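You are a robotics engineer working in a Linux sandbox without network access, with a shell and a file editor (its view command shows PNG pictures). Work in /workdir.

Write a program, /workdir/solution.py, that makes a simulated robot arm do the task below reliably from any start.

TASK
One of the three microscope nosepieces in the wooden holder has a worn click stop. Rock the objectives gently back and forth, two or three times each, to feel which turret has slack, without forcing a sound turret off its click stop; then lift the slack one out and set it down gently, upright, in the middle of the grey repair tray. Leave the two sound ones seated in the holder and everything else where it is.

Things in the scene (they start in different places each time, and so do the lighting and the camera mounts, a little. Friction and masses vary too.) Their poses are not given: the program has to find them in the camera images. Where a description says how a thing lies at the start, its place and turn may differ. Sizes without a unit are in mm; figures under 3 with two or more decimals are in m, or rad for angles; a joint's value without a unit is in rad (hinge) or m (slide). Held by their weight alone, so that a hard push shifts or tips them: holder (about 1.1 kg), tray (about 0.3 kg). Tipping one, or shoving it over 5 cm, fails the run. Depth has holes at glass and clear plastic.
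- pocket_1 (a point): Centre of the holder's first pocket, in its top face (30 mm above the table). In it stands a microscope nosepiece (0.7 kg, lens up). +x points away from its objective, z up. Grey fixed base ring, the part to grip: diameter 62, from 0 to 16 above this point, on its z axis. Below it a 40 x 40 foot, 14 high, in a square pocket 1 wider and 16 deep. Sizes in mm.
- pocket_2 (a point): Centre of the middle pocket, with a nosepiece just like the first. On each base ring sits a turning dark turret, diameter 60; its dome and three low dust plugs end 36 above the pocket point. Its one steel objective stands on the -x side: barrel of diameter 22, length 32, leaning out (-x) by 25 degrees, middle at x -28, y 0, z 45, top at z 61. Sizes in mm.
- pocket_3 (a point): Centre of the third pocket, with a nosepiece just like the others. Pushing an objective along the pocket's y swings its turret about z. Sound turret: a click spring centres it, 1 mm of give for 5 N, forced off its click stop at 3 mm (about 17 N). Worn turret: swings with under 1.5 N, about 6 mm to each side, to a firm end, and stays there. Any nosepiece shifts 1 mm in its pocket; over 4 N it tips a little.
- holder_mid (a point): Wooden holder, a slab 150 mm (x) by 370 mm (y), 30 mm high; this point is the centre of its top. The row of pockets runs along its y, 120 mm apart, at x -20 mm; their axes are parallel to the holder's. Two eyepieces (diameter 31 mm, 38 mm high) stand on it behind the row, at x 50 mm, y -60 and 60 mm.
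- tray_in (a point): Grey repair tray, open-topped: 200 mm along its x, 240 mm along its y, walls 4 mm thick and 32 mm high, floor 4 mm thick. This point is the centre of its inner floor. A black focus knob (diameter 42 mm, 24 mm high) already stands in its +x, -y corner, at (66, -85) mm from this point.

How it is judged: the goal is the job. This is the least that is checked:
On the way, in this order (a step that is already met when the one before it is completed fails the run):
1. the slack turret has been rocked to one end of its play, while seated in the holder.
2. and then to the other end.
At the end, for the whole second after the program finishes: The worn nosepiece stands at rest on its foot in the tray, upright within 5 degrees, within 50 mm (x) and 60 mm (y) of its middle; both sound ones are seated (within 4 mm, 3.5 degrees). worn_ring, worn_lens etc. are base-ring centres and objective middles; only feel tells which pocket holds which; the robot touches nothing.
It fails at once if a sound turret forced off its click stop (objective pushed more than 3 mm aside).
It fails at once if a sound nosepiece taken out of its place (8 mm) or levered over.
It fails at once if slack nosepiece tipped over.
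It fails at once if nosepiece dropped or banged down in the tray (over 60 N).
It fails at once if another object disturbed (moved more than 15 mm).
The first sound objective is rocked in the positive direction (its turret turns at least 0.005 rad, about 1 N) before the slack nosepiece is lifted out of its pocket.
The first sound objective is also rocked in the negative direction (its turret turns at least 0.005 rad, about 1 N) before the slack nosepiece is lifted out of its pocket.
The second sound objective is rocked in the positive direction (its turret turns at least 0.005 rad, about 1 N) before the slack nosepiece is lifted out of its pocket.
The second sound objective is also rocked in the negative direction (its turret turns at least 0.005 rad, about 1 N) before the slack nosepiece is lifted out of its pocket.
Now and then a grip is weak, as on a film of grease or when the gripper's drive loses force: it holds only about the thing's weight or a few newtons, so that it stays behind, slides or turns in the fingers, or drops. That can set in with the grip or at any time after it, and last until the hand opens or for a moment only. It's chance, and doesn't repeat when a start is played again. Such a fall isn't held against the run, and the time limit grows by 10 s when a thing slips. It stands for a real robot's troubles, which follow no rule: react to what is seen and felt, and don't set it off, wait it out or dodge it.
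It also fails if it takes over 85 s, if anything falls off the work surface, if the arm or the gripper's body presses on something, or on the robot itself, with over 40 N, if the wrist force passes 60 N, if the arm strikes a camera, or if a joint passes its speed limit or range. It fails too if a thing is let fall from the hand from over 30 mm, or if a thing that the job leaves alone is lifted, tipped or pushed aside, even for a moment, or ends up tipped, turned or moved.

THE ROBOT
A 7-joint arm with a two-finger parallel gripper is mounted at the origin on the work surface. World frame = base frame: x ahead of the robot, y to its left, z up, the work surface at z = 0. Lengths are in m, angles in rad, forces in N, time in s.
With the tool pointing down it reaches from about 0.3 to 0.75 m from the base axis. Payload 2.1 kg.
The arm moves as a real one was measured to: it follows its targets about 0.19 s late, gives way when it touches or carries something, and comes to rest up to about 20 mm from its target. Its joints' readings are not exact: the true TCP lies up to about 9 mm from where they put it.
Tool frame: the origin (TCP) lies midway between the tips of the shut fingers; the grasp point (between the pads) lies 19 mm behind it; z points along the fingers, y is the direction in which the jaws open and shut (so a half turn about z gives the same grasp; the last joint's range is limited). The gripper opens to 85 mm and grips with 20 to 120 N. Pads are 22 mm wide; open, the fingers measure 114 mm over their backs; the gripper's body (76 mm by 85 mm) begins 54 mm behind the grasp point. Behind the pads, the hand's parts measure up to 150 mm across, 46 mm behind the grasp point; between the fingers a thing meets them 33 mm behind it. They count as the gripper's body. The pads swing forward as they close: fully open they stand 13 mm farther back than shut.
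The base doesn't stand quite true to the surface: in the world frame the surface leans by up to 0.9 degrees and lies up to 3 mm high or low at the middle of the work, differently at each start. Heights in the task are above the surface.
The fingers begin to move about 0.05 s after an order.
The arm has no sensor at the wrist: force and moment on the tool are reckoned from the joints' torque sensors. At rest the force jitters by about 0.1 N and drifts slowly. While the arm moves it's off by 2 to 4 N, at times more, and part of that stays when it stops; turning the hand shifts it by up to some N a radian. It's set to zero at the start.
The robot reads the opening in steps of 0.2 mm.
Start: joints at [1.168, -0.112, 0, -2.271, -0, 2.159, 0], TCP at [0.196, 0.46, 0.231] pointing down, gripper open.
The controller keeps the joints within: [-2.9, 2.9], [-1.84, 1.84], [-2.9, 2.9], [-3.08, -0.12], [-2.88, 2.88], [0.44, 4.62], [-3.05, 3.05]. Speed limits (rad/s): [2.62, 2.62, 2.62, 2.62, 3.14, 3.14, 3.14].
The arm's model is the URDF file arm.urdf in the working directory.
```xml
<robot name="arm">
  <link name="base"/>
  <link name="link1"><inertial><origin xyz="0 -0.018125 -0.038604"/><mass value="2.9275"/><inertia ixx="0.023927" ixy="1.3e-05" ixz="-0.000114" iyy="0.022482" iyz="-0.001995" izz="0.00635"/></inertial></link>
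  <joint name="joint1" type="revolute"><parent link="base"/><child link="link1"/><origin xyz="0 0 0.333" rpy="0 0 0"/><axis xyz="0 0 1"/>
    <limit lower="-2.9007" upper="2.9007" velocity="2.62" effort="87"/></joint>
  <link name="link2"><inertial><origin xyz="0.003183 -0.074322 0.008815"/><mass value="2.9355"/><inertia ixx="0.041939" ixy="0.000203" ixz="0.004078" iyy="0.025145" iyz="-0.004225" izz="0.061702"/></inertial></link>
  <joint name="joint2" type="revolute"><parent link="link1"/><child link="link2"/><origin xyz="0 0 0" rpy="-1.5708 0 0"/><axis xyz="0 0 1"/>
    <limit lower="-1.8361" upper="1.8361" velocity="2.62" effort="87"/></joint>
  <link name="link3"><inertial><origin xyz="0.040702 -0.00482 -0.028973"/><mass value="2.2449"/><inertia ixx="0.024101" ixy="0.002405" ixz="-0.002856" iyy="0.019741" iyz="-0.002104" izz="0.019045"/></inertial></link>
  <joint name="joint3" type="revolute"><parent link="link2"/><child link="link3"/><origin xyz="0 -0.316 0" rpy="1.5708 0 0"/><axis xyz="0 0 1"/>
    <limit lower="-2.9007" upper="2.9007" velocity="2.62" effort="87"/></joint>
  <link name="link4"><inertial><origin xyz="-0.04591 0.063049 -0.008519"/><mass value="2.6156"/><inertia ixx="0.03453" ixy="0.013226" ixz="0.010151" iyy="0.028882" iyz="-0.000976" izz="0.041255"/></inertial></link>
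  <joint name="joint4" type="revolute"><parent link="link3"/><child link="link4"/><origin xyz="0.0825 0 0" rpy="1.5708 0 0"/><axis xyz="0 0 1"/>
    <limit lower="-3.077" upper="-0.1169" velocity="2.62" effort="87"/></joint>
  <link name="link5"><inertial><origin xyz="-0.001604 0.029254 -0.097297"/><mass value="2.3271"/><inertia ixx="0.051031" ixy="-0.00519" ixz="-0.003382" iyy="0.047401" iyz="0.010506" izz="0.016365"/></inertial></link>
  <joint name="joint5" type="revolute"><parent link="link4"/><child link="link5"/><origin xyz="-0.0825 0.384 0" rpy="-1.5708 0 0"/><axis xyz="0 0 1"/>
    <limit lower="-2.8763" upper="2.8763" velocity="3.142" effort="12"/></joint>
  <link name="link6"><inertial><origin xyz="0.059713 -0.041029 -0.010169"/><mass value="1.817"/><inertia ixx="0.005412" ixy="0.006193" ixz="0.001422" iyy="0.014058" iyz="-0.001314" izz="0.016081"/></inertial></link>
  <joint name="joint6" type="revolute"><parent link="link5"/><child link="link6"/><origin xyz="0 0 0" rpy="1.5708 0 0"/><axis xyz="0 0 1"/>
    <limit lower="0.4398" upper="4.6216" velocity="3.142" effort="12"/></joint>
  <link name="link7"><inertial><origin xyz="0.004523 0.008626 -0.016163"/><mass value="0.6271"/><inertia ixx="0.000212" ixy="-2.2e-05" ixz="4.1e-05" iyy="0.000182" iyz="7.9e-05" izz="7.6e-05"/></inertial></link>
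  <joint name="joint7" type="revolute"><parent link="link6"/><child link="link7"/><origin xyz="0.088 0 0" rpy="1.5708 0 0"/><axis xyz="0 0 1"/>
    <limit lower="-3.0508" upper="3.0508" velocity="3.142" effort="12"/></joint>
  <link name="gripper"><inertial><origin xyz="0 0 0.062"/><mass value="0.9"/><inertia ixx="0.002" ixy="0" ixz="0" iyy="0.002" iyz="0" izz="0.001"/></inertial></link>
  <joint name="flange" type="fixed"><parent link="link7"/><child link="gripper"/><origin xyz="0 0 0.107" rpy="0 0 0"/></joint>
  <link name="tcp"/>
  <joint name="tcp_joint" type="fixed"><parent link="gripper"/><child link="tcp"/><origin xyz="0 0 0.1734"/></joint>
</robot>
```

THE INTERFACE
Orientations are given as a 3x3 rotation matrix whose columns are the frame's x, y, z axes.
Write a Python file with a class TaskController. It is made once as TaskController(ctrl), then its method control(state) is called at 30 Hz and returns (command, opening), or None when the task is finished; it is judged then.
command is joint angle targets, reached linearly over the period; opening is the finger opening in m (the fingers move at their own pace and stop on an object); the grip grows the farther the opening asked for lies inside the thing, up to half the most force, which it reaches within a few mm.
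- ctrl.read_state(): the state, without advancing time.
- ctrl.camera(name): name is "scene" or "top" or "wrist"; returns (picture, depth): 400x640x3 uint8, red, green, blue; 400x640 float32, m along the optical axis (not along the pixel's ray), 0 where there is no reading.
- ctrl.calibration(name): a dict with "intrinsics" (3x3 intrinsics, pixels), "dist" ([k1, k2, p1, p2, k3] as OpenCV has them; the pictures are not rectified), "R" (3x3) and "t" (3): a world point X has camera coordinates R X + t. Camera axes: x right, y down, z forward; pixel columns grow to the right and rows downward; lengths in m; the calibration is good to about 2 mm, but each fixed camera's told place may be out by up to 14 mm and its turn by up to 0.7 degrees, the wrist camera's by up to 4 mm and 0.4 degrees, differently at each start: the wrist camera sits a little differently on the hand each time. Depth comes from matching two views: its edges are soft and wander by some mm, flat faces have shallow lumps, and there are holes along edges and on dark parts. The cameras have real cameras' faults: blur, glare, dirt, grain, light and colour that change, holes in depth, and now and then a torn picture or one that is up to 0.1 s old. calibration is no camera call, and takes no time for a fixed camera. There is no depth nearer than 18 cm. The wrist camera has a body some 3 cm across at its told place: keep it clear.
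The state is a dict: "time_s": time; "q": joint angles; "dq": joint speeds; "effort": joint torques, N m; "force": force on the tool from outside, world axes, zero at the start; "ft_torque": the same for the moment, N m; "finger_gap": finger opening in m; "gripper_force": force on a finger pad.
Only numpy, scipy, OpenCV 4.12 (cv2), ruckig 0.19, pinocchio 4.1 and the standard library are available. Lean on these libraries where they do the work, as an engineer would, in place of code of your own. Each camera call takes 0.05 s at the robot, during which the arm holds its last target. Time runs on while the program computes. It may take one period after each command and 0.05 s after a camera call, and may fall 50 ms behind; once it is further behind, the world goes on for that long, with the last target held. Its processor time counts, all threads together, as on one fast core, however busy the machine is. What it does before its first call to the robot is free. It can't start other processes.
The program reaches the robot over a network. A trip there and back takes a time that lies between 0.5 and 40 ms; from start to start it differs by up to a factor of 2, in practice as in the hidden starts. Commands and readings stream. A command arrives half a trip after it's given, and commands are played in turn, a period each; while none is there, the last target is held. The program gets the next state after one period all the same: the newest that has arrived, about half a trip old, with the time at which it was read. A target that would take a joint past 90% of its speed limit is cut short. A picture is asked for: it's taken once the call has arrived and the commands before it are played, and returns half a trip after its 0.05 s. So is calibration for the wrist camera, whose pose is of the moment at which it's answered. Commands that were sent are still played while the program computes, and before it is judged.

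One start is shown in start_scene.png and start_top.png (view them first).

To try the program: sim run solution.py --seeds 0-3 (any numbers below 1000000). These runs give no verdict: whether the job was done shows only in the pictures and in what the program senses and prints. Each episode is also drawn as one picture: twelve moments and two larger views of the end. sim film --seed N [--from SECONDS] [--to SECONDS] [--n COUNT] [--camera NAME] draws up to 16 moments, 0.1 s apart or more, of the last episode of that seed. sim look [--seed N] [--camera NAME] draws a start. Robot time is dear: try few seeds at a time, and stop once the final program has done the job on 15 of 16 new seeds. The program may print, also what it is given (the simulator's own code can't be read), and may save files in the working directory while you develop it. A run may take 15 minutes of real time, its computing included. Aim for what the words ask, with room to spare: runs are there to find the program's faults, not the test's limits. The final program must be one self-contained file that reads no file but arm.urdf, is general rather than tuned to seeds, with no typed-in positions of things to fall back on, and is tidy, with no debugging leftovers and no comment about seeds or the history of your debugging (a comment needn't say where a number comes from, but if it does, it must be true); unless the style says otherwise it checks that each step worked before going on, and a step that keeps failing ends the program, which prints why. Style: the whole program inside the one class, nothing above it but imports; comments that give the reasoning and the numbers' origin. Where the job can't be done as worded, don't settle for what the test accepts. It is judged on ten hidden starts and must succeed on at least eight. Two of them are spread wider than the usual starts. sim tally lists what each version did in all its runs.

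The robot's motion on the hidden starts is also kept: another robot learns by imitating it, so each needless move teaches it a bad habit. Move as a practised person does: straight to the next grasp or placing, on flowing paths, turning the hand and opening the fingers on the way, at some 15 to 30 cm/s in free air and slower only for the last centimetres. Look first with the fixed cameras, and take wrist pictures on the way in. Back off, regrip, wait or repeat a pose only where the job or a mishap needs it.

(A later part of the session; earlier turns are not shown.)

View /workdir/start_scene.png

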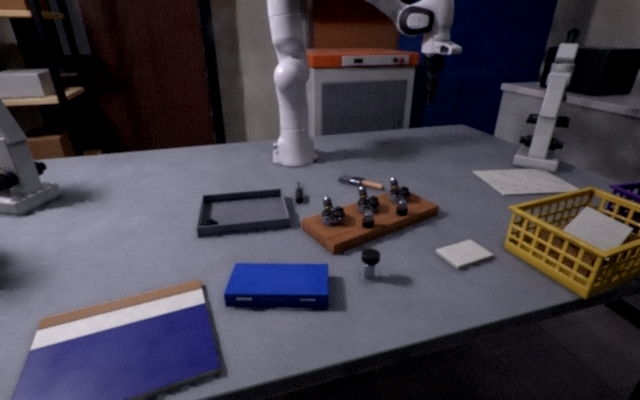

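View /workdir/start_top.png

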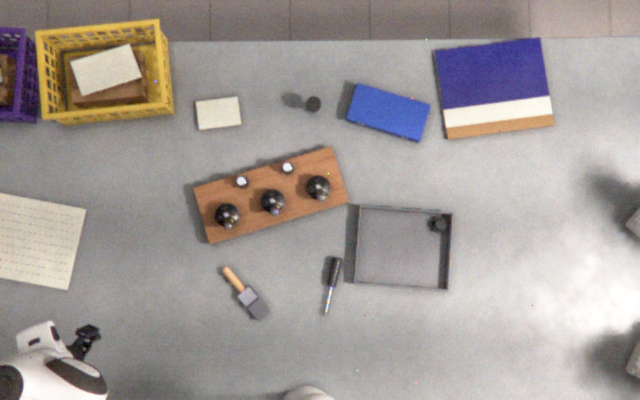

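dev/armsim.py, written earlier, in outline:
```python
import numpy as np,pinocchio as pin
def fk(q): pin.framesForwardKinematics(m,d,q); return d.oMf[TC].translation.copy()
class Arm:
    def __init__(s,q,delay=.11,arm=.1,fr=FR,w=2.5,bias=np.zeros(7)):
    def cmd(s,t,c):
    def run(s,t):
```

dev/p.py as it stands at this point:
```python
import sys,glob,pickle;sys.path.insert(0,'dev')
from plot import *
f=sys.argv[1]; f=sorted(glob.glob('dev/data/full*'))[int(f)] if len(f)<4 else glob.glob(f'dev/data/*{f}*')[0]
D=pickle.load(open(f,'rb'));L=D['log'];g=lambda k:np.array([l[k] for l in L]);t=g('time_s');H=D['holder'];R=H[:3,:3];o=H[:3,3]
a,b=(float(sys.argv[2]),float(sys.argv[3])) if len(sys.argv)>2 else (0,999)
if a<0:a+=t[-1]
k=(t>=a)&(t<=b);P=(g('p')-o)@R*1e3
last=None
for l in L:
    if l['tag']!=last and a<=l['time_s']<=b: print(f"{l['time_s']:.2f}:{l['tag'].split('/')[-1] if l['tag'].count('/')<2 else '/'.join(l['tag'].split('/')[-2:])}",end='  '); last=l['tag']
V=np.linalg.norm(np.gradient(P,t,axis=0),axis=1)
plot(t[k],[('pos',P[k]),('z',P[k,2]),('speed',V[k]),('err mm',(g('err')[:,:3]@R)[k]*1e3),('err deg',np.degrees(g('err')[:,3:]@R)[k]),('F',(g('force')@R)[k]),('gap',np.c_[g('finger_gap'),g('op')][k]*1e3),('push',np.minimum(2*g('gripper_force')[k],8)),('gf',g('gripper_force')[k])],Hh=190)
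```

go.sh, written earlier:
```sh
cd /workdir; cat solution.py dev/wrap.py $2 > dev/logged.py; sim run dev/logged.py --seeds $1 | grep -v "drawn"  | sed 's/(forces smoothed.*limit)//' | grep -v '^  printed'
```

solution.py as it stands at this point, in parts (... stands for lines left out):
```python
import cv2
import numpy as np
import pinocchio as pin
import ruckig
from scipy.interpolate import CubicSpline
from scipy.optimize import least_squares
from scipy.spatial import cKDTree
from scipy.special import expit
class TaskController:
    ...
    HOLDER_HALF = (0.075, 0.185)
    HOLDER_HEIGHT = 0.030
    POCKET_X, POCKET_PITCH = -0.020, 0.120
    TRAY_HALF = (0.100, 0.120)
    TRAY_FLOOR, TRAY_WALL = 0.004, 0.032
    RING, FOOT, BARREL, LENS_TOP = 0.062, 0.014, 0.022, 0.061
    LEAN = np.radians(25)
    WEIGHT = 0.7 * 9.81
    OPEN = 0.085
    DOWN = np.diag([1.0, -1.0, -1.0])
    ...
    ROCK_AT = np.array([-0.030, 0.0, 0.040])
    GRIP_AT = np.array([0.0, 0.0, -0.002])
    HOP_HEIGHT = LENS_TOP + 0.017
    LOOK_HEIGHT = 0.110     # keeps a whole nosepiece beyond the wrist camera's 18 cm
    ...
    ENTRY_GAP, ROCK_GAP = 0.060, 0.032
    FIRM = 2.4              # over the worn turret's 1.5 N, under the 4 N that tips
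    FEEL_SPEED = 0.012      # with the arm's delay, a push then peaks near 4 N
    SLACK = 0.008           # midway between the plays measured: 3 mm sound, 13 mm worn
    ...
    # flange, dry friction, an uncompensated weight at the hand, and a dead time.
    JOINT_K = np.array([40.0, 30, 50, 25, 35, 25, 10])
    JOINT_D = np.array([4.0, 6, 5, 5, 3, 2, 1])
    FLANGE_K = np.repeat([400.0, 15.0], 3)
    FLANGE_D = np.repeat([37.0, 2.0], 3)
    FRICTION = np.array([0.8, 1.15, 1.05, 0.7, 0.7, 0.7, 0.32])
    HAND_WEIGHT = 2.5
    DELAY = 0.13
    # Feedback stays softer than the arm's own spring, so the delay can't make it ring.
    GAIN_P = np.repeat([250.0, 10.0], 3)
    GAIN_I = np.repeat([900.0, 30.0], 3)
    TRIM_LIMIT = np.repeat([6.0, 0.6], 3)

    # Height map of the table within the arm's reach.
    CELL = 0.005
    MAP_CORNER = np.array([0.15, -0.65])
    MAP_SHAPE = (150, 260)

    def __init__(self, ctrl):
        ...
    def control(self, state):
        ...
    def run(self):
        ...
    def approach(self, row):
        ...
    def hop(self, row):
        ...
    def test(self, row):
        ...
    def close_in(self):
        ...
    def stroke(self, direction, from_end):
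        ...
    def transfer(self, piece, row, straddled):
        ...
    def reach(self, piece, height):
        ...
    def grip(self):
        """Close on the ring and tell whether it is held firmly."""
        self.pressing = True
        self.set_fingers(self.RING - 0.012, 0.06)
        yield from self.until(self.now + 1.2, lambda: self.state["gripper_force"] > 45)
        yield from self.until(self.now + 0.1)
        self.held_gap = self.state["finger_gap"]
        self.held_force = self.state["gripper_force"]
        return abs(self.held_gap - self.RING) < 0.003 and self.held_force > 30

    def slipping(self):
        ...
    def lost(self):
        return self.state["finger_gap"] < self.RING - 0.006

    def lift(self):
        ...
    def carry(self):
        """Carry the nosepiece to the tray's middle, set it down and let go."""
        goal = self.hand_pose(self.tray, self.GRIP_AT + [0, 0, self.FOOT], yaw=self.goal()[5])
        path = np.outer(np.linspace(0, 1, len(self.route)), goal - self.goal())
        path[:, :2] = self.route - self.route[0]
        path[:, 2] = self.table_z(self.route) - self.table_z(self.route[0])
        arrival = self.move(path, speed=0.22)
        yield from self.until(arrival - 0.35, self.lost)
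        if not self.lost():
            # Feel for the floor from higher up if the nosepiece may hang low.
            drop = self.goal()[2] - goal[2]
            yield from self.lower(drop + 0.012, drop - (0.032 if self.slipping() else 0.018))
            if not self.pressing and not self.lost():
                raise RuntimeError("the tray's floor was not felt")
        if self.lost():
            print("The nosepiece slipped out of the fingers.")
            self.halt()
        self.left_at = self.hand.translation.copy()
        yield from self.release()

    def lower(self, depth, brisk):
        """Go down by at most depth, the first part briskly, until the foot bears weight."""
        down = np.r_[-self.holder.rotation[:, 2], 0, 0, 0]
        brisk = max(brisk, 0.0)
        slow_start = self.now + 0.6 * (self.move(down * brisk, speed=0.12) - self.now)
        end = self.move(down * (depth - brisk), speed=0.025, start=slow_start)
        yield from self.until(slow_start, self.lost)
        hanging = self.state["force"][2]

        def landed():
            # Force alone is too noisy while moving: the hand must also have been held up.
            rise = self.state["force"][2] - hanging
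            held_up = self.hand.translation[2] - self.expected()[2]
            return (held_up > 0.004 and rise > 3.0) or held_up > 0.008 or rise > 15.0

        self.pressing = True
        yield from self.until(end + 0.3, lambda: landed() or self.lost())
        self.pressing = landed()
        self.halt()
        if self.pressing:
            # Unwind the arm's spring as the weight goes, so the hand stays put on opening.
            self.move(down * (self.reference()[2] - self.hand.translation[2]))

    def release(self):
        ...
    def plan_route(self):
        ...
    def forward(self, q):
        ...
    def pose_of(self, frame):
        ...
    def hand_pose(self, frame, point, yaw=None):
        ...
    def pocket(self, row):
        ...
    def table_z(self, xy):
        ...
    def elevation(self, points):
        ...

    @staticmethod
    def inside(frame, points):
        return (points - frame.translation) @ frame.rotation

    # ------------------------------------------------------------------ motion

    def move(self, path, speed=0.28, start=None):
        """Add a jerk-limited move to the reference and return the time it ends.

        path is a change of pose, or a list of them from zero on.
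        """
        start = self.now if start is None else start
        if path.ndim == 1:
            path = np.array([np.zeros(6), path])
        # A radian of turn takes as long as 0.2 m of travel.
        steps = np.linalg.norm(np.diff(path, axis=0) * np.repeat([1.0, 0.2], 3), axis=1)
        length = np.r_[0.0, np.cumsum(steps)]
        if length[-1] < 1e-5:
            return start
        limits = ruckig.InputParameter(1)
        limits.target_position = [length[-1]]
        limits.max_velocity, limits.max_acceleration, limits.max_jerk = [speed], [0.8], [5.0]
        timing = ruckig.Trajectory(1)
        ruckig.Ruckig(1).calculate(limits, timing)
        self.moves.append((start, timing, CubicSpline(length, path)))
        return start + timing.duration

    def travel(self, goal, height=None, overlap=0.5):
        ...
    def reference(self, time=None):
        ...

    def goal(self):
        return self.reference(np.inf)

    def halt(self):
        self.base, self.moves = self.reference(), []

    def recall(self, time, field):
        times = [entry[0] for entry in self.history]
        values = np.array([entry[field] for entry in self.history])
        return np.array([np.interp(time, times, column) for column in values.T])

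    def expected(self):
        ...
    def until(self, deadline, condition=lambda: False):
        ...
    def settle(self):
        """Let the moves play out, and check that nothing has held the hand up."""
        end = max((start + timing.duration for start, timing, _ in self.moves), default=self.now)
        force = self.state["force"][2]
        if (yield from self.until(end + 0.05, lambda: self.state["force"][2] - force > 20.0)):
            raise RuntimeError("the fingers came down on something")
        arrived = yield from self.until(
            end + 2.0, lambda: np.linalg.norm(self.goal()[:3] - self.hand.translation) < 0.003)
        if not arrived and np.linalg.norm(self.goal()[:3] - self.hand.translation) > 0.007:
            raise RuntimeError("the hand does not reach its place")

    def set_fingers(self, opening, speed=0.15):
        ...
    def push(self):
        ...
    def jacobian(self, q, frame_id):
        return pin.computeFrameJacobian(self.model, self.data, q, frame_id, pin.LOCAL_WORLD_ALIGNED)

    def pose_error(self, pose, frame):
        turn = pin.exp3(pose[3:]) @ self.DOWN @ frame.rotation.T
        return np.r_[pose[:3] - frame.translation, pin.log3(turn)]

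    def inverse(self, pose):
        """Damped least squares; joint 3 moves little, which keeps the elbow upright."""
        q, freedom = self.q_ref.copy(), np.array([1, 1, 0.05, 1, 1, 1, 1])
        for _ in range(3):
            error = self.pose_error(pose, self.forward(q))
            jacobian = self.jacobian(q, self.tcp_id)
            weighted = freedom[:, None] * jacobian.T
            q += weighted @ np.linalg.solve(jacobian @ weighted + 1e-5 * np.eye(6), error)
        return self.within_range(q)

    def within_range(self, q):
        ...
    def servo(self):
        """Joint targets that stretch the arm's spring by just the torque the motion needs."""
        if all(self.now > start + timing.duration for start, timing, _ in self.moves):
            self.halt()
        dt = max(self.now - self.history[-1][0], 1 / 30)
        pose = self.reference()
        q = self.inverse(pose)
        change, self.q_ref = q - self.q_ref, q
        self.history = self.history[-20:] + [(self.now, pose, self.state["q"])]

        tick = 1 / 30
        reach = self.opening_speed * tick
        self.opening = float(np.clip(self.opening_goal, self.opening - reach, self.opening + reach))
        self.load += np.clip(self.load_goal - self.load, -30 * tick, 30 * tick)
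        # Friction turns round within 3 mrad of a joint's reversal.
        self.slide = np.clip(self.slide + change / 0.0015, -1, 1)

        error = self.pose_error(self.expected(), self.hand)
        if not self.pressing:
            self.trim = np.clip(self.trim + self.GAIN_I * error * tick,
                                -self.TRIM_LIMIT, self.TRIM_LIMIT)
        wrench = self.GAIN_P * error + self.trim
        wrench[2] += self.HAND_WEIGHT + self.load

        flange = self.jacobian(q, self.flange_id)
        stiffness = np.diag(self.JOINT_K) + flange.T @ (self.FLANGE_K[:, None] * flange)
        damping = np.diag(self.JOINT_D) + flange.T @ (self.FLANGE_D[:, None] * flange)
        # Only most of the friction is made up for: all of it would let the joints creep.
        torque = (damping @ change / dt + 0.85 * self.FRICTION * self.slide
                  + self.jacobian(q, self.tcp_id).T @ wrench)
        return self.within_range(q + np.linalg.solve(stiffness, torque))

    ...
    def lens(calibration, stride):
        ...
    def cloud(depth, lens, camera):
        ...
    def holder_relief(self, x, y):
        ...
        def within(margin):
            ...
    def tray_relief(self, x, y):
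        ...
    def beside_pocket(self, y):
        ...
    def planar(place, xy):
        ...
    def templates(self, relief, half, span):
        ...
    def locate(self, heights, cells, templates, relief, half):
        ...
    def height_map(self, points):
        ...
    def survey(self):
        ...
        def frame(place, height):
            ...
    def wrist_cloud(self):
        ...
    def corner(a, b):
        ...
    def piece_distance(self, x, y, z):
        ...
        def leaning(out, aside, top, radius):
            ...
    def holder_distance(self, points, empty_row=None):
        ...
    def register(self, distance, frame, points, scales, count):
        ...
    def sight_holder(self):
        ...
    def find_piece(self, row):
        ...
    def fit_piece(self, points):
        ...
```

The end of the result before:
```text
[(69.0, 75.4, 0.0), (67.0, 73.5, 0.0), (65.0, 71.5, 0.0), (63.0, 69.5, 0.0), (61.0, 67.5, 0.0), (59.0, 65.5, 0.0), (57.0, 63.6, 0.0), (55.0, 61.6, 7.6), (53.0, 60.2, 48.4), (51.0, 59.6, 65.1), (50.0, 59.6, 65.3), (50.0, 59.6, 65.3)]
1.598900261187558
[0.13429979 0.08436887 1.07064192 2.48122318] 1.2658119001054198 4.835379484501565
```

```bash
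cd /workdir; python3 - <<'E'
s=open('solution.py').read()
s=s.replace('''        dt = max(self.now - self.history[-1][0], 1 / 30)
        pose = self.reference()
        q = self.inverse(pose)
        change, self.q_ref = q - self.q_ref, q
        self.history = self.history[-20:] + [(self.now, pose, self.state["q"])]

        tick = 1 / 30
''','''        tick = 1 / 30
        before, pose, after = (self.reference(self.now + k * tick) for k in (-1, 0, 1))
        q = self.inverse(pose, self.q_ref)
        q_before, q_after = self.inverse(before, q), self.inverse(after, q)
        speed = (q_after - q_before) / (2 * tick)
        acceleration = (q_after - 2 * q + q_before) / tick ** 2
        self.q_ref = q
        self.history = self.history[-20:] + [(self.now, pose, self.state["q"])]

''')
s=s.replace("self.slide + change / 0.0015","self.slide + speed * tick / self.TURN")
s=s.replace('''        torque = (damping @ change / dt + 0.85 * self.FRICTION * self.slide
''','''        inertia = pin.crba(self.model, self.data, q) + self.ROTOR * np.eye(7)
        torque = (inertia @ acceleration + damping @ speed + self.SHARE * self.FRICTION * self.slide
''')
s=s.replace('''def inverse(self, pose):''','def inverse(self, pose, q):').replace("self.q_ref.copy(), np.array([1, 1, 0.05","q.copy(), np.array([1, 1, 0.05")
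s=s.replace("    DELAY = 0.13\n","    DELAY = 0.13\n    ROTOR = 0.08\n    SHARE = 0.85\n    TURN = 0.0015\n")
open('solution.py','w').write(s)
E
cat > dev/tune.py <<'E'
import sys;sys.path[:0]=['dev','.']
from armsim import *
from solution import TaskController as TC_
from multiprocessing import Pool
class T(TC_):
    def templates(s,*a): return None
    def run(s):
        s.q_ref=s.state['q'].copy(); s.base=s.pose_of(s.hand); s.history.append((s.now,s.base.copy(),s.q_ref)); s.ends=[]
        s.holder=pin.SE3(pin.rpy.rpyToMatrix(.015,-.01,s.H[2]),np.r_[s.H[:2],.03]); yield
        def done():
            yield from s.until(max(a+b.duration for a,b,_ in s.moves)+.15); s.ends.append(s.holder.rotation.T@(s.goal()[:3]-s.hand.translation)); yield from s.until(s.now+.4)
        g=s.hand_pose(s.pocket(.12),s.ROCK_AT); h=g.copy();h[2]+=.07; a=s.move(h-s.goal()); yield from s.until(a-.45); s.travel(g,overlap=.6); yield from done()
        for r in(0,-.12):
            for sg in(1,-1):
                yield from s.until(s.move(np.r_[s.holder.rotation[:,1]*sg*.012,0,0,0],speed=.012)+.1)
            s.travel(s.hand_pose(s.pocket(r),s.ROCK_AT),height=.108,overlap=.65); yield from done()
        s.travel(s.hand_pose(s.pocket(.12),s.GRIP_AT),height=.108,overlap=.45); yield from done()
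        s.move(np.array([0,0,.036,0,0,0]),speed=.08); yield from done()
def one(kw):
  E=[];ends=[]
  for H,dl,fr,w in(((.59,.09,-.28),.134,1.07,2.5),((.45,-.15,.2),.115,.9,2),((.64,-.2,-.1),.15,1.15,3)):
    c=T(None); c.H=np.array(H); c.__dict__.update(kw); A=Arm(np.array([1.168,-.112,0,-2.271,0,2.159,0]),dl,.085,FR*fr,w,np.array([-.15,0,-.3,0,0,-.1,.05])); t=0
    while True:
        r=c.control(dict(time_s=t,q=A.q.copy(),dq=A.v.copy()))
        if r is None:break
        E.append(c.pose_error(c.expected(),c.hand)); A.cmd(t,r[0]); t+=1/30; A.run(t)
    ends+=c.ends
  E=np.array(E);ends=np.array(ends)*1e3
  return f"{ {k:(v if np.isscalar(v) else v[[0,3]].tolist()) for k,v in kw.items()} } rms {(E[:,:3].std(0)*1e3).round(1)} max {(abs(E[:,:3]).max(0)*1e3).round(1)} rot {np.degrees(abs(E[:,3:]).max()):.1f} ends rms {np.sqrt((ends**2).mean(0)).round(1)} max {abs(ends).max(0).round(1)}"
if __name__=='__main__':
    R=lambda a,b:np.repeat([float(a),b],3)
    C=[dict(GAIN_P=R(*p),GAIN_I=R(*i),SHARE=sh,TURN=tn) for p,i in(((250,10),(900,30)),((120,5),(600,20)),((0,0),(600,20)),((120,5),(300,10))) for sh in(.7,.85,1.) for tn in(.0005,.0015)]
    for r in Pool(4).map(one,C): print(r)
E
time OMP_NUM_THREADS=1 python3 dev/tune.py
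```

```text
{'GAIN_P': [250.0, 10.0], 'GAIN_I': [900.0, 30.0], 'SHARE': 0.7, 'TURN': 0.0005} rms [1.1 1.2 1.3] max [5.2 4.1 5.5] rot 0.9 ends rms [1.  1.6 1.2] max [2.4 3.  2.5]
{'GAIN_P': [250.0, 10.0], 'GAIN_I': [900.0, 30.0], 'SHARE': 0.7, 'TURN': 0.0015} rms [1.2 1.3 1.4] max [5.2 3.9 6. ] rot 0.8 ends rms [1.  1.6 1.2] max [2.8 3.  2.5]
{'GAIN_P': [250.0, 10.0], 'GAIN_I': [900.0, 30.0], 'SHARE': 0.85, 'TURN': 0.0005} rms [0.8 1.1 1. ] max [3.7 3.9 3.9] rot 0.6 ends rms [0.7 1.3 0.8] max [1.5 2.6 2. ]
{'GAIN_P': [250.0, 10.0], 'GAIN_I': [900.0, 30.0], 'SHARE': 0.85, 'TURN': 0.0015} rms [0.9 1.3 1.2] max [4.  4.3 5. ] rot 0.6 ends rms [0.7 1.4 0.9] max [1.8 2.7 2.1]
{'GAIN_P': [250.0, 10.0], 'GAIN_I': [900.0, 30.0], 'SHARE': 1.0, 'TURN': 0.0005} rms [0.6 1.1 0.9] max [2.6 4.7 3.6] rot 0.6 ends rms [0.5 1.3 0.7] max [1.3 2.4 1.5]
{'GAIN_P': [250.0, 10.0], 'GAIN_I': [900.0, 30.0], 'SHARE': 1.0, 'TURN': 0.0015} rms [0.7 1.3 1.2] max [2.9 5.2 6.3] rot 0.6 ends rms [0.6 1.4 0.8] max [1.5 2.4 1.7]
{'GAIN_P': [120.0, 5.0], 'GAIN_I': [600.0, 20.0], 'SHARE': 0.7, 'TURN': 0.0005} rms [1.3 1.5 1.4] max [4.9 4.5 5.8] rot 0.8 ends rms [1.3 1.6 1.2] max [3.2 2.6 1.9]
{'GAIN_P': [120.0, 5.0], 'GAIN_I': [600.0, 20.0], 'SHARE': 0.7, 'TURN': 0.0015} rms [1.3 1.5 1.4] max [4.8 4.6 6.1] rot 0.8 ends rms [1.4 1.6 1.1] max [3.2 3.  1.9]
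{'GAIN_P': [120.0, 5.0], 'GAIN_I': [600.0, 20.0], 'SHARE': 0.85, 'TURN': 0.0005} rms [0.9 1.4 1.1] max [3.9 4.6 4. ] rot 0.6 ends rms [1.  1.5 0.7] max [2.3 2.8 1.3]
{'GAIN_P': [120.0, 5.0], 'GAIN_I': [600.0, 20.0], 'SHARE': 0.85, 'TURN': 0.0015} rms [0.9 1.4 1.1] max [3.6 4.9 4.4] rot 0.6 ends rms [0.9 1.5 0.7] max [2.  2.8 1.3]
{'GAIN_P': [120.0, 5.0], 'GAIN_I': [600.0, 20.0], 'SHARE': 1.0, 'TURN': 0.0005} rms [0.7 1.4 1. ] max [2.6 5.5 3.6] rot 0.7 ends rms [0.7 1.5 0.5] max [1.6 2.6 1.3]
{'GAIN_P': [120.0, 5.0], 'GAIN_I': [600.0, 20.0], 'SHARE': 1.0, 'TURN': 0.0015} rms [0.7 1.5 1.1] max [2.7 5.8 4.3] rot 0.7 ends rms [0.7 1.5 0.6] max [1.5 2.6 1.4]
{'GAIN_P': [0.0, 0.0], 'GAIN_I': [600.0, 20.0], 'SHARE': 0.7, 'TURN': 0.0005} rms [1.5 1.7 1.5] max [5.3 4.8 6. ] rot 0.9 ends rms [1.7 1.7 1.5] max [4.  3.  2.6]
{'GAIN_P': [0.0, 0.0], 'GAIN_I': [600.0, 20.0], 'SHARE': 0.7, 'TURN': 0.0015} rms [1.5 1.8 1.5] max [5.2 4.8 6.1] rot 0.9 ends rms [1.7 1.8 1.4] max [4.  3.3 2.6]
{'GAIN_P': [0.0, 0.0], 'GAIN_I': [600.0, 20.0], 'SHARE': 0.85, 'TURN': 0.0005} rms [1.1 1.6 1.2] max [3.9 5.1 4.5] rot 0.6 ends rms [1.1 1.7 0.9] max [2.7 3.2 1.5]
{'GAIN_P': [0.0, 0.0], 'GAIN_I': [600.0, 20.0], 'SHARE': 0.85, 'TURN': 0.0015} rms [1.1 1.7 1.2] max [3.9 5.4 4.7] rot 0.7 ends rms [1.2 1.7 0.9] max [2.7 3.2 1.4]
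{'GAIN_P': [0.0, 0.0], 'GAIN_I': [600.0, 20.0], 'SHARE': 1.0, 'TURN': 0.0005} rms [0.8 1.6 1.1] max [2.7 6.1 4.4] rot 0.8 ends rms [0.9 1.8 0.7] max [2.2 3.  1.3]
{'GAIN_P': [0.0, 0.0], 'GAIN_I': [600.0, 20.0], 'SHARE': 1.0, 'TURN': 0.0015} rms [0.8 1.7 1.2] max [2.8 6.6 4.4] rot 0.8 ends rms [0.9 1.7 0.7] max [2.  3.  1.4]
{'GAIN_P': [120.0, 5.0], 'GAIN_I': [300.0, 10.0], 'SHARE': 0.7, 'TURN': 0.0005} rms [1.3 1.5 1.3] max [3.9 4.9 5.2] rot 0.7 ends rms [1.2 1.2 1. ] max [2.7 2.4 1.5]
{'GAIN_P': [120.0, 5.0], 'GAIN_I': [300.0, 10.0], 'SHARE': 0.7, 'TURN': 0.0015} rms [1.3 1.6 1.3] max [3.9 5.1 5.4] rot 0.7 ends rms [1.2 1.2 1. ] max [2.7 2.4 1.5]
{'GAIN_P': [120.0, 5.0], 'GAIN_I': [300.0, 10.0], 'SHARE': 0.85, 'TURN': 0.0005} rms [0.9 1.5 1. ] max [2.9 5.1 3.9] rot 0.6 ends rms [0.8 1.2 0.5] max [1.9 2.4 0.9]
{'GAIN_P': [120.0, 5.0], 'GAIN_I': [300.0, 10.0], 'SHARE': 0.85, 'TURN': 0.0015} rms [0.9 1.5 1. ] max [3.  5.3 4.2] rot 0.7 ends rms [0.8 1.2 0.5] max [2.  2.4 0.9]
{'GAIN_P': [120.0, 5.0], 'GAIN_I': [300.0, 10.0], 'SHARE': 1.0, 'TURN': 0.0005} rms [0.7 1.5 0.9] max [2.5 6.1 3.4] rot 0.7 ends rms [0.6 1.3 0.3] max [1.3 2.5 0.8]
{'GAIN_P': [120.0, 5.0], 'GAIN_I': [300.0, 10.0], 'SHARE': 1.0, 'TURN': 0.0015} rms [0.7 1.5 1. ] max [2.4 6.2 3.7] rot 0.7 ends rms [0.6 1.3 0.4] max [1.2 2.6 0.9]

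real	0m45.998s
user	2m52.554s
sys	0m0.470s
```

```bash
cd /workdir; python3 - <<'E'
s=open('solution.py').read()
def R(a,b):
    global s
    assert a in s,a
    s=s.replace(a,b)
R("    DELAY = 0.13\n    ROTOR = 0.08\n    SHARE = 0.85\n    TURN = 0.0015\n","    ROTOR_INERTIA = 0.08\n    DELAY = 0.13\n")
R("self.ROTOR *","self.ROTOR_INERTIA *");R("self.SHARE","0.9");R("self.TURN","0.0005");R("within 3 mrad","within 1 mrad")
R("[250.0, 10.0]","[160.0, 7.0]");R("[900.0, 30.0]","[400.0, 14.0]")
R('''        arrived = yield from self.until(
            end + 2.0, lambda: np.linalg.norm(self.goal()[:3] - self.hand.translation) < 0.003)
        if not arrived and np.linalg.norm(self.goal()[:3] - self.hand.translation) > 0.007:
''','''        goal = self.goal()[:3]
        if not (yield from self.until(
                end + 3.0, lambda: np.linalg.norm(goal - self.hand.translation) < 0.005)):
''')
R('''        return abs(self.held_gap - self.RING) < 0.003 and self.held_force > 30''','''        # Measured: at full force the fingers read 2.4 mm less than the ring's width.
        return abs(self.held_gap - (self.RING - 0.002)) < 0.003 and self.held_force > 30''')
R("self.RING - 0.006","self.RING - 0.008")
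R('''    def move(self, path, speed=0.28, start=None):''','''    def move(self, path, speed=0.28, start=None, entry_speed=0.0):''')
R('''        limits.target_position = [length[-1]]''','''        limits.current_velocity, limits.target_position = [entry_speed], [length[-1]]''')
R('''    def recall(self''','''    def brake(self):
        """Halt from speed, coming to rest smoothly along the present heading."""
        velocity = (self.reference(self.now + 0.01) - self.reference())[:3] / 0.01
        speed = np.linalg.norm(velocity)
        self.halt()
        # Within the limits of move(), stopping covers less than a quarter second's travel.
        self.move(np.r_[velocity * 0.25, 0, 0, 0], speed=max(speed, 0.01), entry_speed=speed)

    def recall(self''')
R('''            print("The nosepiece slipped out of the fingers.")
            self.halt()''','''            print("The nosepiece slipped out of the fingers.")
            self.brake()''')
R("speed=0.025, start","speed=0.02, start")
open('solution.py','w').write(s)
E
bash dev/go.sh 1-6; python3 dev/p.py -1
```

View /workdir/m.png

```text
seed 1: ran (34.54 s, 0.06 s of it while the program computed)
  peaks : {'wrist_N': 10.71, 'joint_speed': 0.36}
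     loc [ 0.545 -0.116  0.277] 0.96 loc [ 0.597  0.338 -0.054] 0.77 t=2.3 fit [ 15.1 -30.5  15.8] [-0.9  0.   0.1] 0.97 5318
     t=3.4 fit [-2.7  0.9 -1.9] [-0.   0.1  0.2] 0.96 6303
     t=9.6 fit [-2.9 -0.7 -2.3] [-0.1  0.3 -0.1] 0.96 5695
     t=19.0 fit [-3.  -0.8 -2.3] [-0.1  0.2 -0. ] 0.96 6230
    Play of the turrets, mm: [ 2.7 13.3  2.7]
     t=32.8 fit [6.1 0.9 0.7] [-1.3 -0.8  4.1] 0.48 581
     t=32.9 fit [6.1 0.7 0.2] [-0.9 -1.1  4.5] 0.47 580
     t=33.0 fit [ 5.8 -0.3  0.3] [-1.4 -1.3  2.2] 0.45 575
     t=33.1 fit [5.5 0.1 0.5] [-1.9 -0.6  3.5] 0.48 587
    Stopped: the nosepiece can't be seen standing where it left the fingers
    _1799218341832114808.pkl peak push [3.3, 2.9, 3.0] side [2.7, 2.2, 2.0] holder [ 0.56 -0.14  0.03] 0.28 tray [ 0.61  0.31 -0.  ]
seed 2: ran (31.77 s, 0.07 s of it while the program computed)
  peaks : {'wrist_N': 10.78, 'joint_speed': 0.18}
     loc [ 0.555  0.079 -0.244] 0.94 loc [ 0.51  -0.283 -0.234] 0.74 t=2.1 fit [ 2.  -5.8 -9.9] [ 0.5 -1.2 -0.2] 0.95 4183
     t=3.2 fit [-2.7  1.7 -1.3] [0.1 0.1 0.6] 0.96 6365
     t=9.9 fit [-1.4 -0.7 -0.1] [-0.2  0.2  0. ] 0.96 5660
     t=16.2 fit [-1.6 -0.5 -1.1] [-0.2  0.1  0. ] 0.95 6131
    Play of the turrets, mm: [ 2.6  2.6 13.1]
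     t=30.3 fit [ 6.2 -0.9  0.1] [-1.4 -0.1  0.5] 0.93 315
    The worn nosepiece stands in the tray, 2 mm from its middle.
    _1799218326916685958.pkl peak push [3.2, 3.3, 3.9] side [-1.0, -0.9, -1.6] holder [0.55 0.07 0.03] -0.24 tray [ 0.51 -0.29  0.  ]
seed 3: ran (33.0 s, 0.05 s of it while the program computed)
  peaks : {'wrist_N': 10.41, 'joint_speed': 0.26}
     loc [ 0.523 -0.099  0.046] 0.94 loc [ 0.614  0.238 -0.177] 0.72 t=2.3 fit [ 7.7  7.2 -2.6] [-0.7 -1.8  0.6] 0.96 4701
     t=3.4 fit [-2.   2.3 -1.6] [0.1 0.1 0.3] 0.97 6276
     t=12.8 fit [-2.1 -0.7 -1.7] [-0.2  0.2 -0.1] 0.96 5570
     t=19.1 fit [-2.8 -1.3 -2.5] [-0.2  0.2 -0. ] 0.94 6199
    Play of the turrets, mm: [13.5  2.7  2.7]
     t=31.3 fit [5.5 1.8 1.8] [ 5.3 -3.3 -4.5] 0.39 610
     t=31.4 fit [6.2 1.8 1.5] [ 0.6 -3.4  3.3] 0.47 601
     t=31.5 fit [6.7 1.4 1.2] [ 1.4 -3.   0.7] 0.46 605
     t=31.6 fit [3.7 0.3 0.9] [ 12.8 -10.2 -20.5] 0.24 608
    Stopped: the nosepiece can't be seen standing where it left the fingers
    _1799218333857140114.pkl peak push [3.5, 3.1, 3.0] side [0.1, -0.8, -0.8] holder [ 0.52 -0.09  0.03] 0.06 tray [0.61 0.25 0.  ]
seed 4: ran (35.6 s, 0.07 s of it while the program computed)
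  peaks : {'wrist_N': 8.5, 'joint_speed': 0.36}
     loc [ 0.637  0.093 -0.26 ] 0.93 loc [ 0.468 -0.289 -0.17 ] 0.73 t=2.3 fit [14.9 -6.6 18.7] [-0.7 -0.9  1. ] 0.96 4548
     t=3.3 fit [-1.7 -0.7 -1.5] [-0.1  0.1  0.1] 0.97 6099
     t=12.7 fit [-2.  -0.  -1.5] [-0.1  0.1  0.1] 0.98 5358
     t=19.1 fit [-2.2 -0.7 -2.1] [-0.2  0.2  0. ] 0.97 5865
    Play of the turrets, mm: [12.6  2.6  2.6]
     t=34.2 fit [ 4.3  1.  -0. ] [-1.7  0.1  2.7] 0.92 313
    The worn nosepiece stands in the tray, 4 mm from its middle.
    _1799218340156415399.pkl peak push [3.3, 3.4, 3.5] side [-0.2, -0.5, -0.7] holder [0.64 0.08 0.03] -0.24 tray [ 0.48 -0.3   0.01]
seed 5: ran (36.28 s, 0.05 s of it while the program computed)
  peaks : {'wrist_N': 10.64, 'joint_speed': 0.33}
     loc [ 0.434 -0.155 -0.134] 0.95 loc [ 0.605  0.23  -0.242] 0.74 t=2.4 fit [ 7.7 -2.8 11.2] [ 0.1 -0.7  0.6] 0.97 4890
     t=3.4 fit [-1.4  1.  -1.4] [0.1 0.1 0.1] 0.96 5871
     t=9.8 fit [-1.9 -0.7 -1.3] [-0.3  0.2  0. ] 0.97 5233
     t=16.1 fit [-2.4 -1.3 -1.9] [-0.2  0.3 -0. ] 0.97 5750
    Play of the turrets, mm: [ 2.5  2.6 13.2]
    The nosepiece slipped on lifting: gripping again.
     t=34.5 fit [ 4.3 -1.3 -0.1] [-21.7  -8.6  35.8] 0.24 614
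     t=34.6 fit [ 3.2 -1.4 -3.2] [ -8.3 -16.5   4.9] 0.16 594
     t=34.7 fit [ 2.9  1.1 -1.3] [-17.8 -12.4  33.8] 0.22 603
     t=34.9 fit [ 2.9  0.4 -3.9] [ -6.9 -19.1   6.5] 0.18 607
    Stopped: the nosepiece can't be seen standing where it left the fingers
    _1799218487336588776.pkl peak push [4.2, 3.3, 3.4] side [-0.8, -1.6, -1.7] holder [ 0.44 -0.16  0.03] -0.12 tray [0.6  0.23 0.01]
seed 6: ran (32.54 s)
  peaks : {'wrist_N': 8.95, 'joint_speed': 0.21}
     loc [ 0.566  0.204 -0.069] 0.95 loc [ 0.498 -0.2   -0.079] 0.72 t=1.8 fit [13.6  4.1  5.3] [-0.3 -0.7 -0.3] 0.96 4396
     t=2.8 fit [-2.5  1.1 -1.2] [-0.1  0.1  0.5] 0.96 6350
     t=9.7 fit [-1.9  0.1 -1.5] [-0.1  0.1  0.1] 0.97 5658
     t=16.1 fit [-2.1 -1.  -1.9] [-0.1  0.2  0.1] 0.98 6085
    Play of the turrets, mm: [ 2.8  2.7 13.9]
     t=31.1 fit [ 4.8 -1.1 -0.4] [-1.2  0.9  0.5] 0.93 311
    The worn nosepiece stands in the tray, 4 mm from its middle.
    _1799218452734497188.pkl peak push [3.1, 2.9, 3.5] side [-1.6, -2.1, -1.8] holder [0.57 0.21 0.04] -0.06 tray [ 0.51 -0.2   0.02]
6 run
0.00:  0.17:approach  2.38:sight_holder  2.48:settle  3.35:sight_holder  3.46:close_in  4.06:stroke  8.32:settle  9.82:sight_holder  9.93:close_in  10.47:stroke  14.63:settle  16.07:sight_holder  16.18:close_in  16.68:stroke  23.84:reach/settle  24.88:grip  25.48:lift  25.88:lift/lower  25.98:lift/release  26.38:reach/settle  26.94:grip  27.57:lift  28.18:carry  31.51:carry/lower  33.08:carry/release  33.48:find_piece/settle  34.51:find_piece
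```

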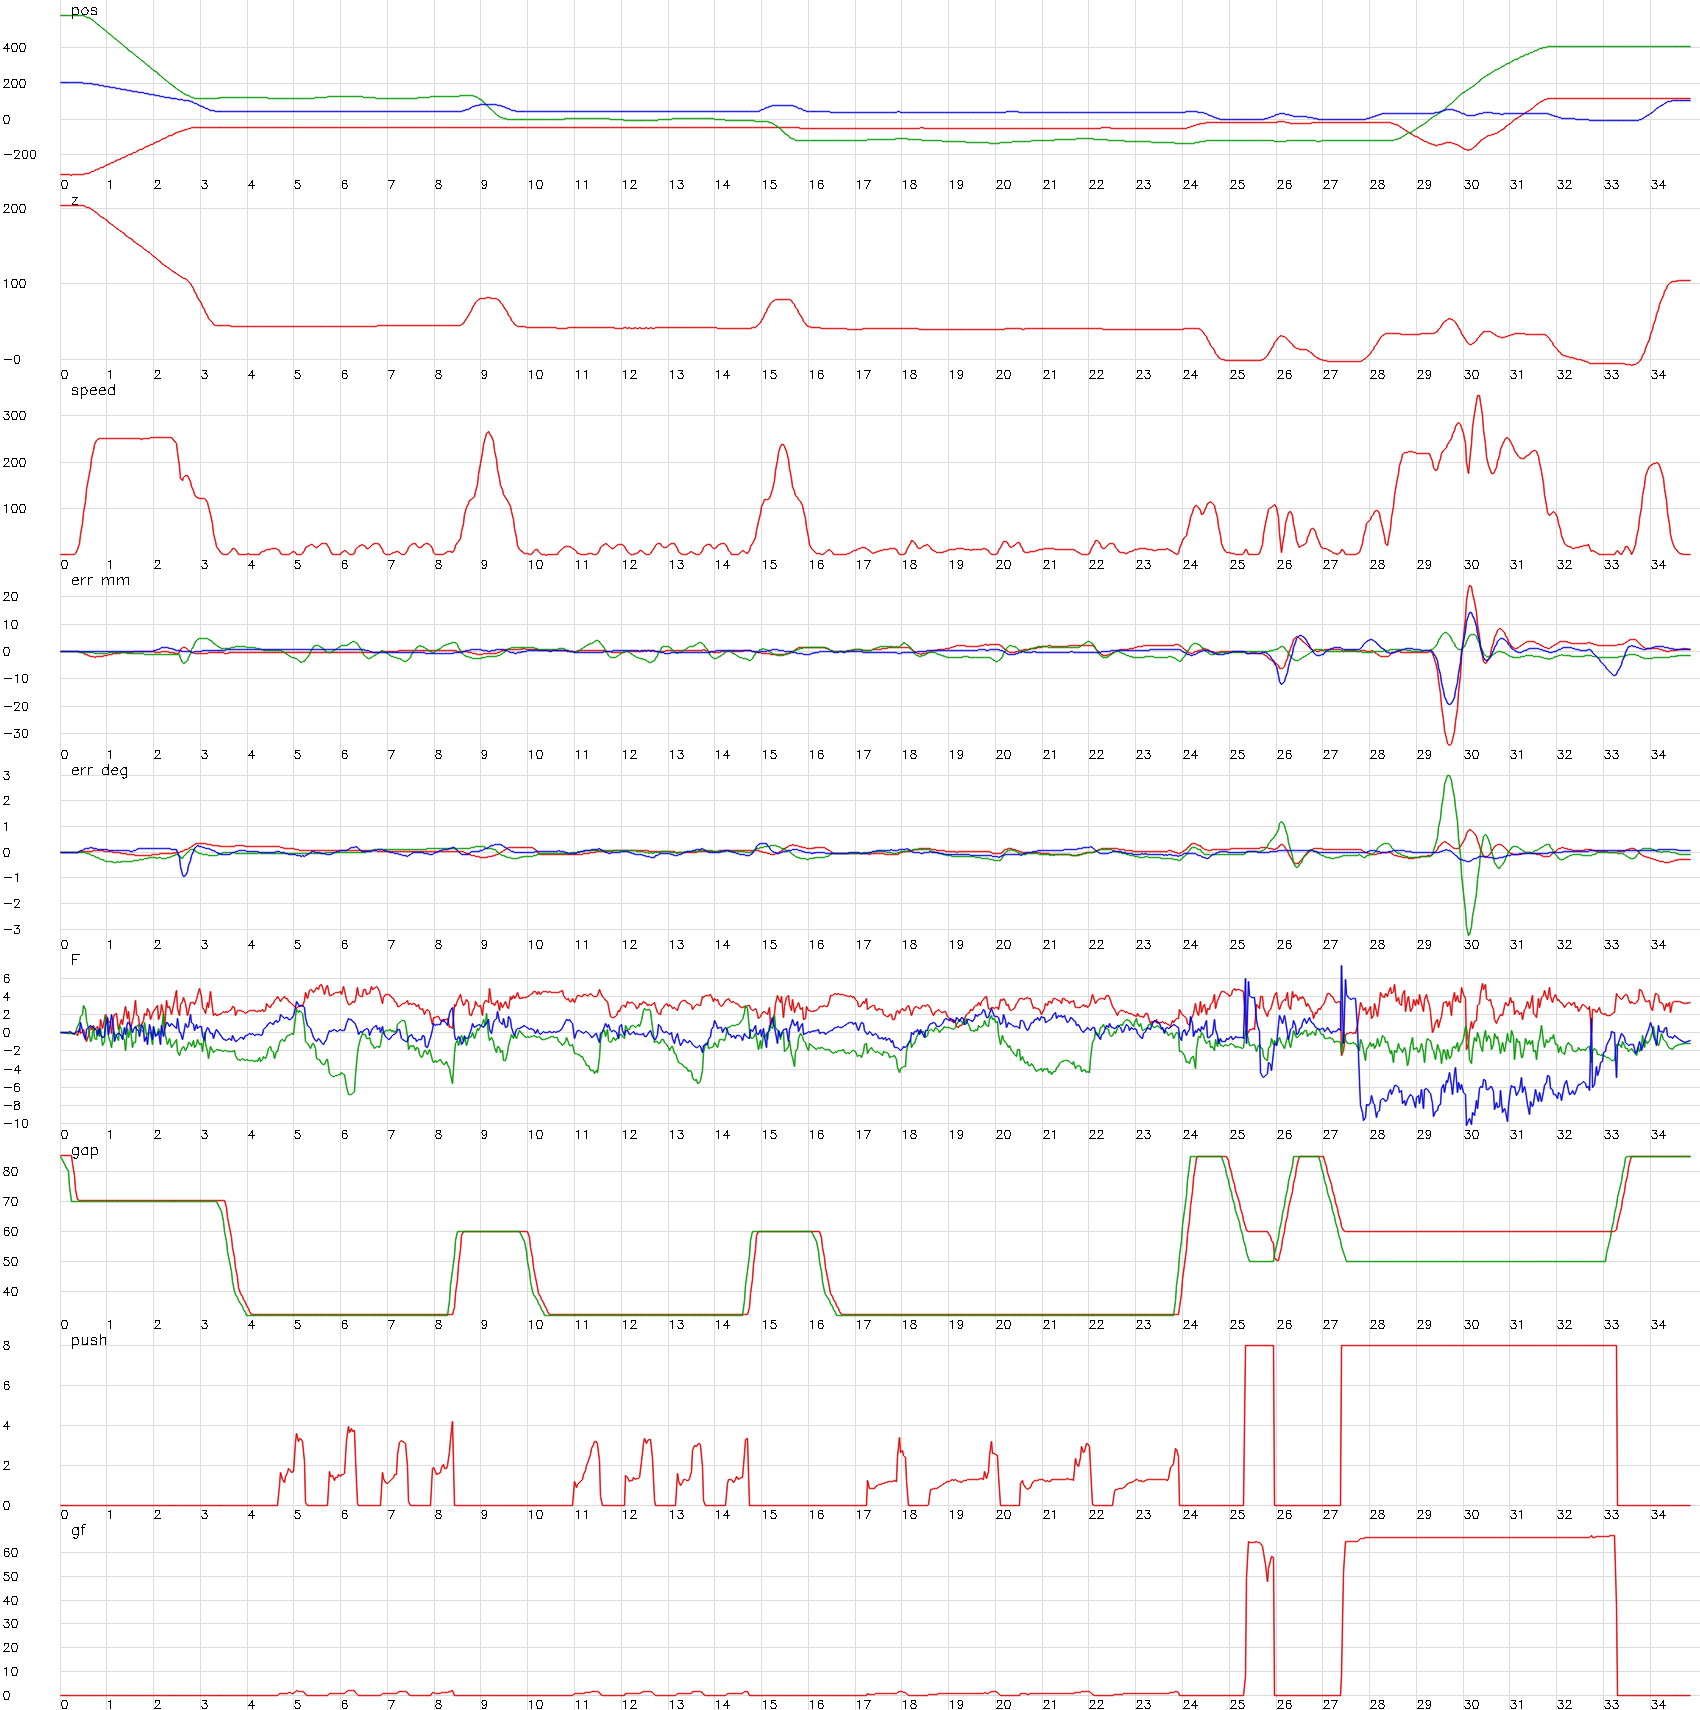

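```bash
cd /workdir; cat > dev/t8.py <<'E'
import sys,glob,pickle;sys.path[:0]=['dev','.']
import numpy as np,pinocchio as pin
from solution import TaskController as T
c=T(None)
for f in sorted(glob.glob('dev/data/full*')):
    D=pickle.load(open(f,'rb'));L=D['log'];Hs=[pin.SE3(x[2]) for x in D['clouds'][2:4]]+[pin.SE3(D['holder'])]
    pk=[H.act(np.array([-.02,y,0])) for H,y in zip(Hs,(.12,0,-.12))]; H=Hs[-1]
    felt=H.rotation.T@(pk[0]-pk[2]); tr=pin.SE3(D['tray']); ty=H.actInv(tr.translation)[1]+.12
    lo=[l for l in L if l['tag'].endswith('carry/lower')][-1]
    g=[l for l in L if l['tag'].endswith('grip')][-1]; row=np.round(H.actInv(g['p'])[1]/.12); gz=Hs[int(1-row)].actInv(g['p'])[2]
    e=tr.actInv(lo['p'])[2]-.014-gz
    print(f[-10:],'landing err',round(e*1e3,1),'pred',round(felt[2]/.24*ty*1e3,1),'grip z',round(gz*1e3,1),'min q4',min(l['q'][3] for l in L).round(2), 'q6',max(l['q'][5] for l in L).round(2))
q=np.array([0,.2,0,-2.6,0,2.8,0.])
for r in(.4,.36,.34,.33,.32,.31,.3):
    for _ in range(5): q=c.inverse(np.array([r,0,.06,0,0,0]),q)
    print(r,q.round(2))
E
python3 dev/t8.py
```

View /workdir/pics/film_13_5.png

```text
524038.pkl landing err 0.3 pred -4.4 grip z -3.7 min q4 -2.79 q6 2.68
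685958.pkl landing err 3.0 pred -1.9 grip z -1.3 min q4 -2.51 q6 2.69
140114.pkl landing err 9.5 pred 9.3 grip z -0.8 min q4 -2.62 q6 2.71
415399.pkl landing err -4.5 pred -5.0 grip z -0.8 min q4 -2.8 q6 2.69
114808.pkl landing err 10.1 pred 11.3 grip z -1.0 min q4 -2.8 q6 2.69
497188.pkl landing err -5.5 pred -4.7 grip z -1.0 min q4 -2.33 q6 2.63
588776.pkl landing err 3.8 pred 8.7 grip z -2.6 min q4 -3.04 q6 2.73
0.4 [-0.   -0.03 -0.   -2.73 -0.    2.7   0.  ]
0.36 [-0.   -0.13 -0.   -2.85 -0.    2.72  0.  ]
0.34 [-0.   -0.19 -0.   -2.92 -0.    2.73  0.  ]
0.33 [-0.   -0.22 -0.   -2.95 -0.    2.73  0.  ]
0.32 [-0.   -0.25 -0.   -2.98 -0.    2.73  0.  ]
0.31 [-0.   -0.28 -0.   -3.01 -0.    2.73  0.  ]
0.3 [-0.   -0.31 -0.   -3.03 -0.    2.73  0.  ]
```

```text
The path /workdir/pics/film_13_5.png does not exist. Please provide a valid path.
```

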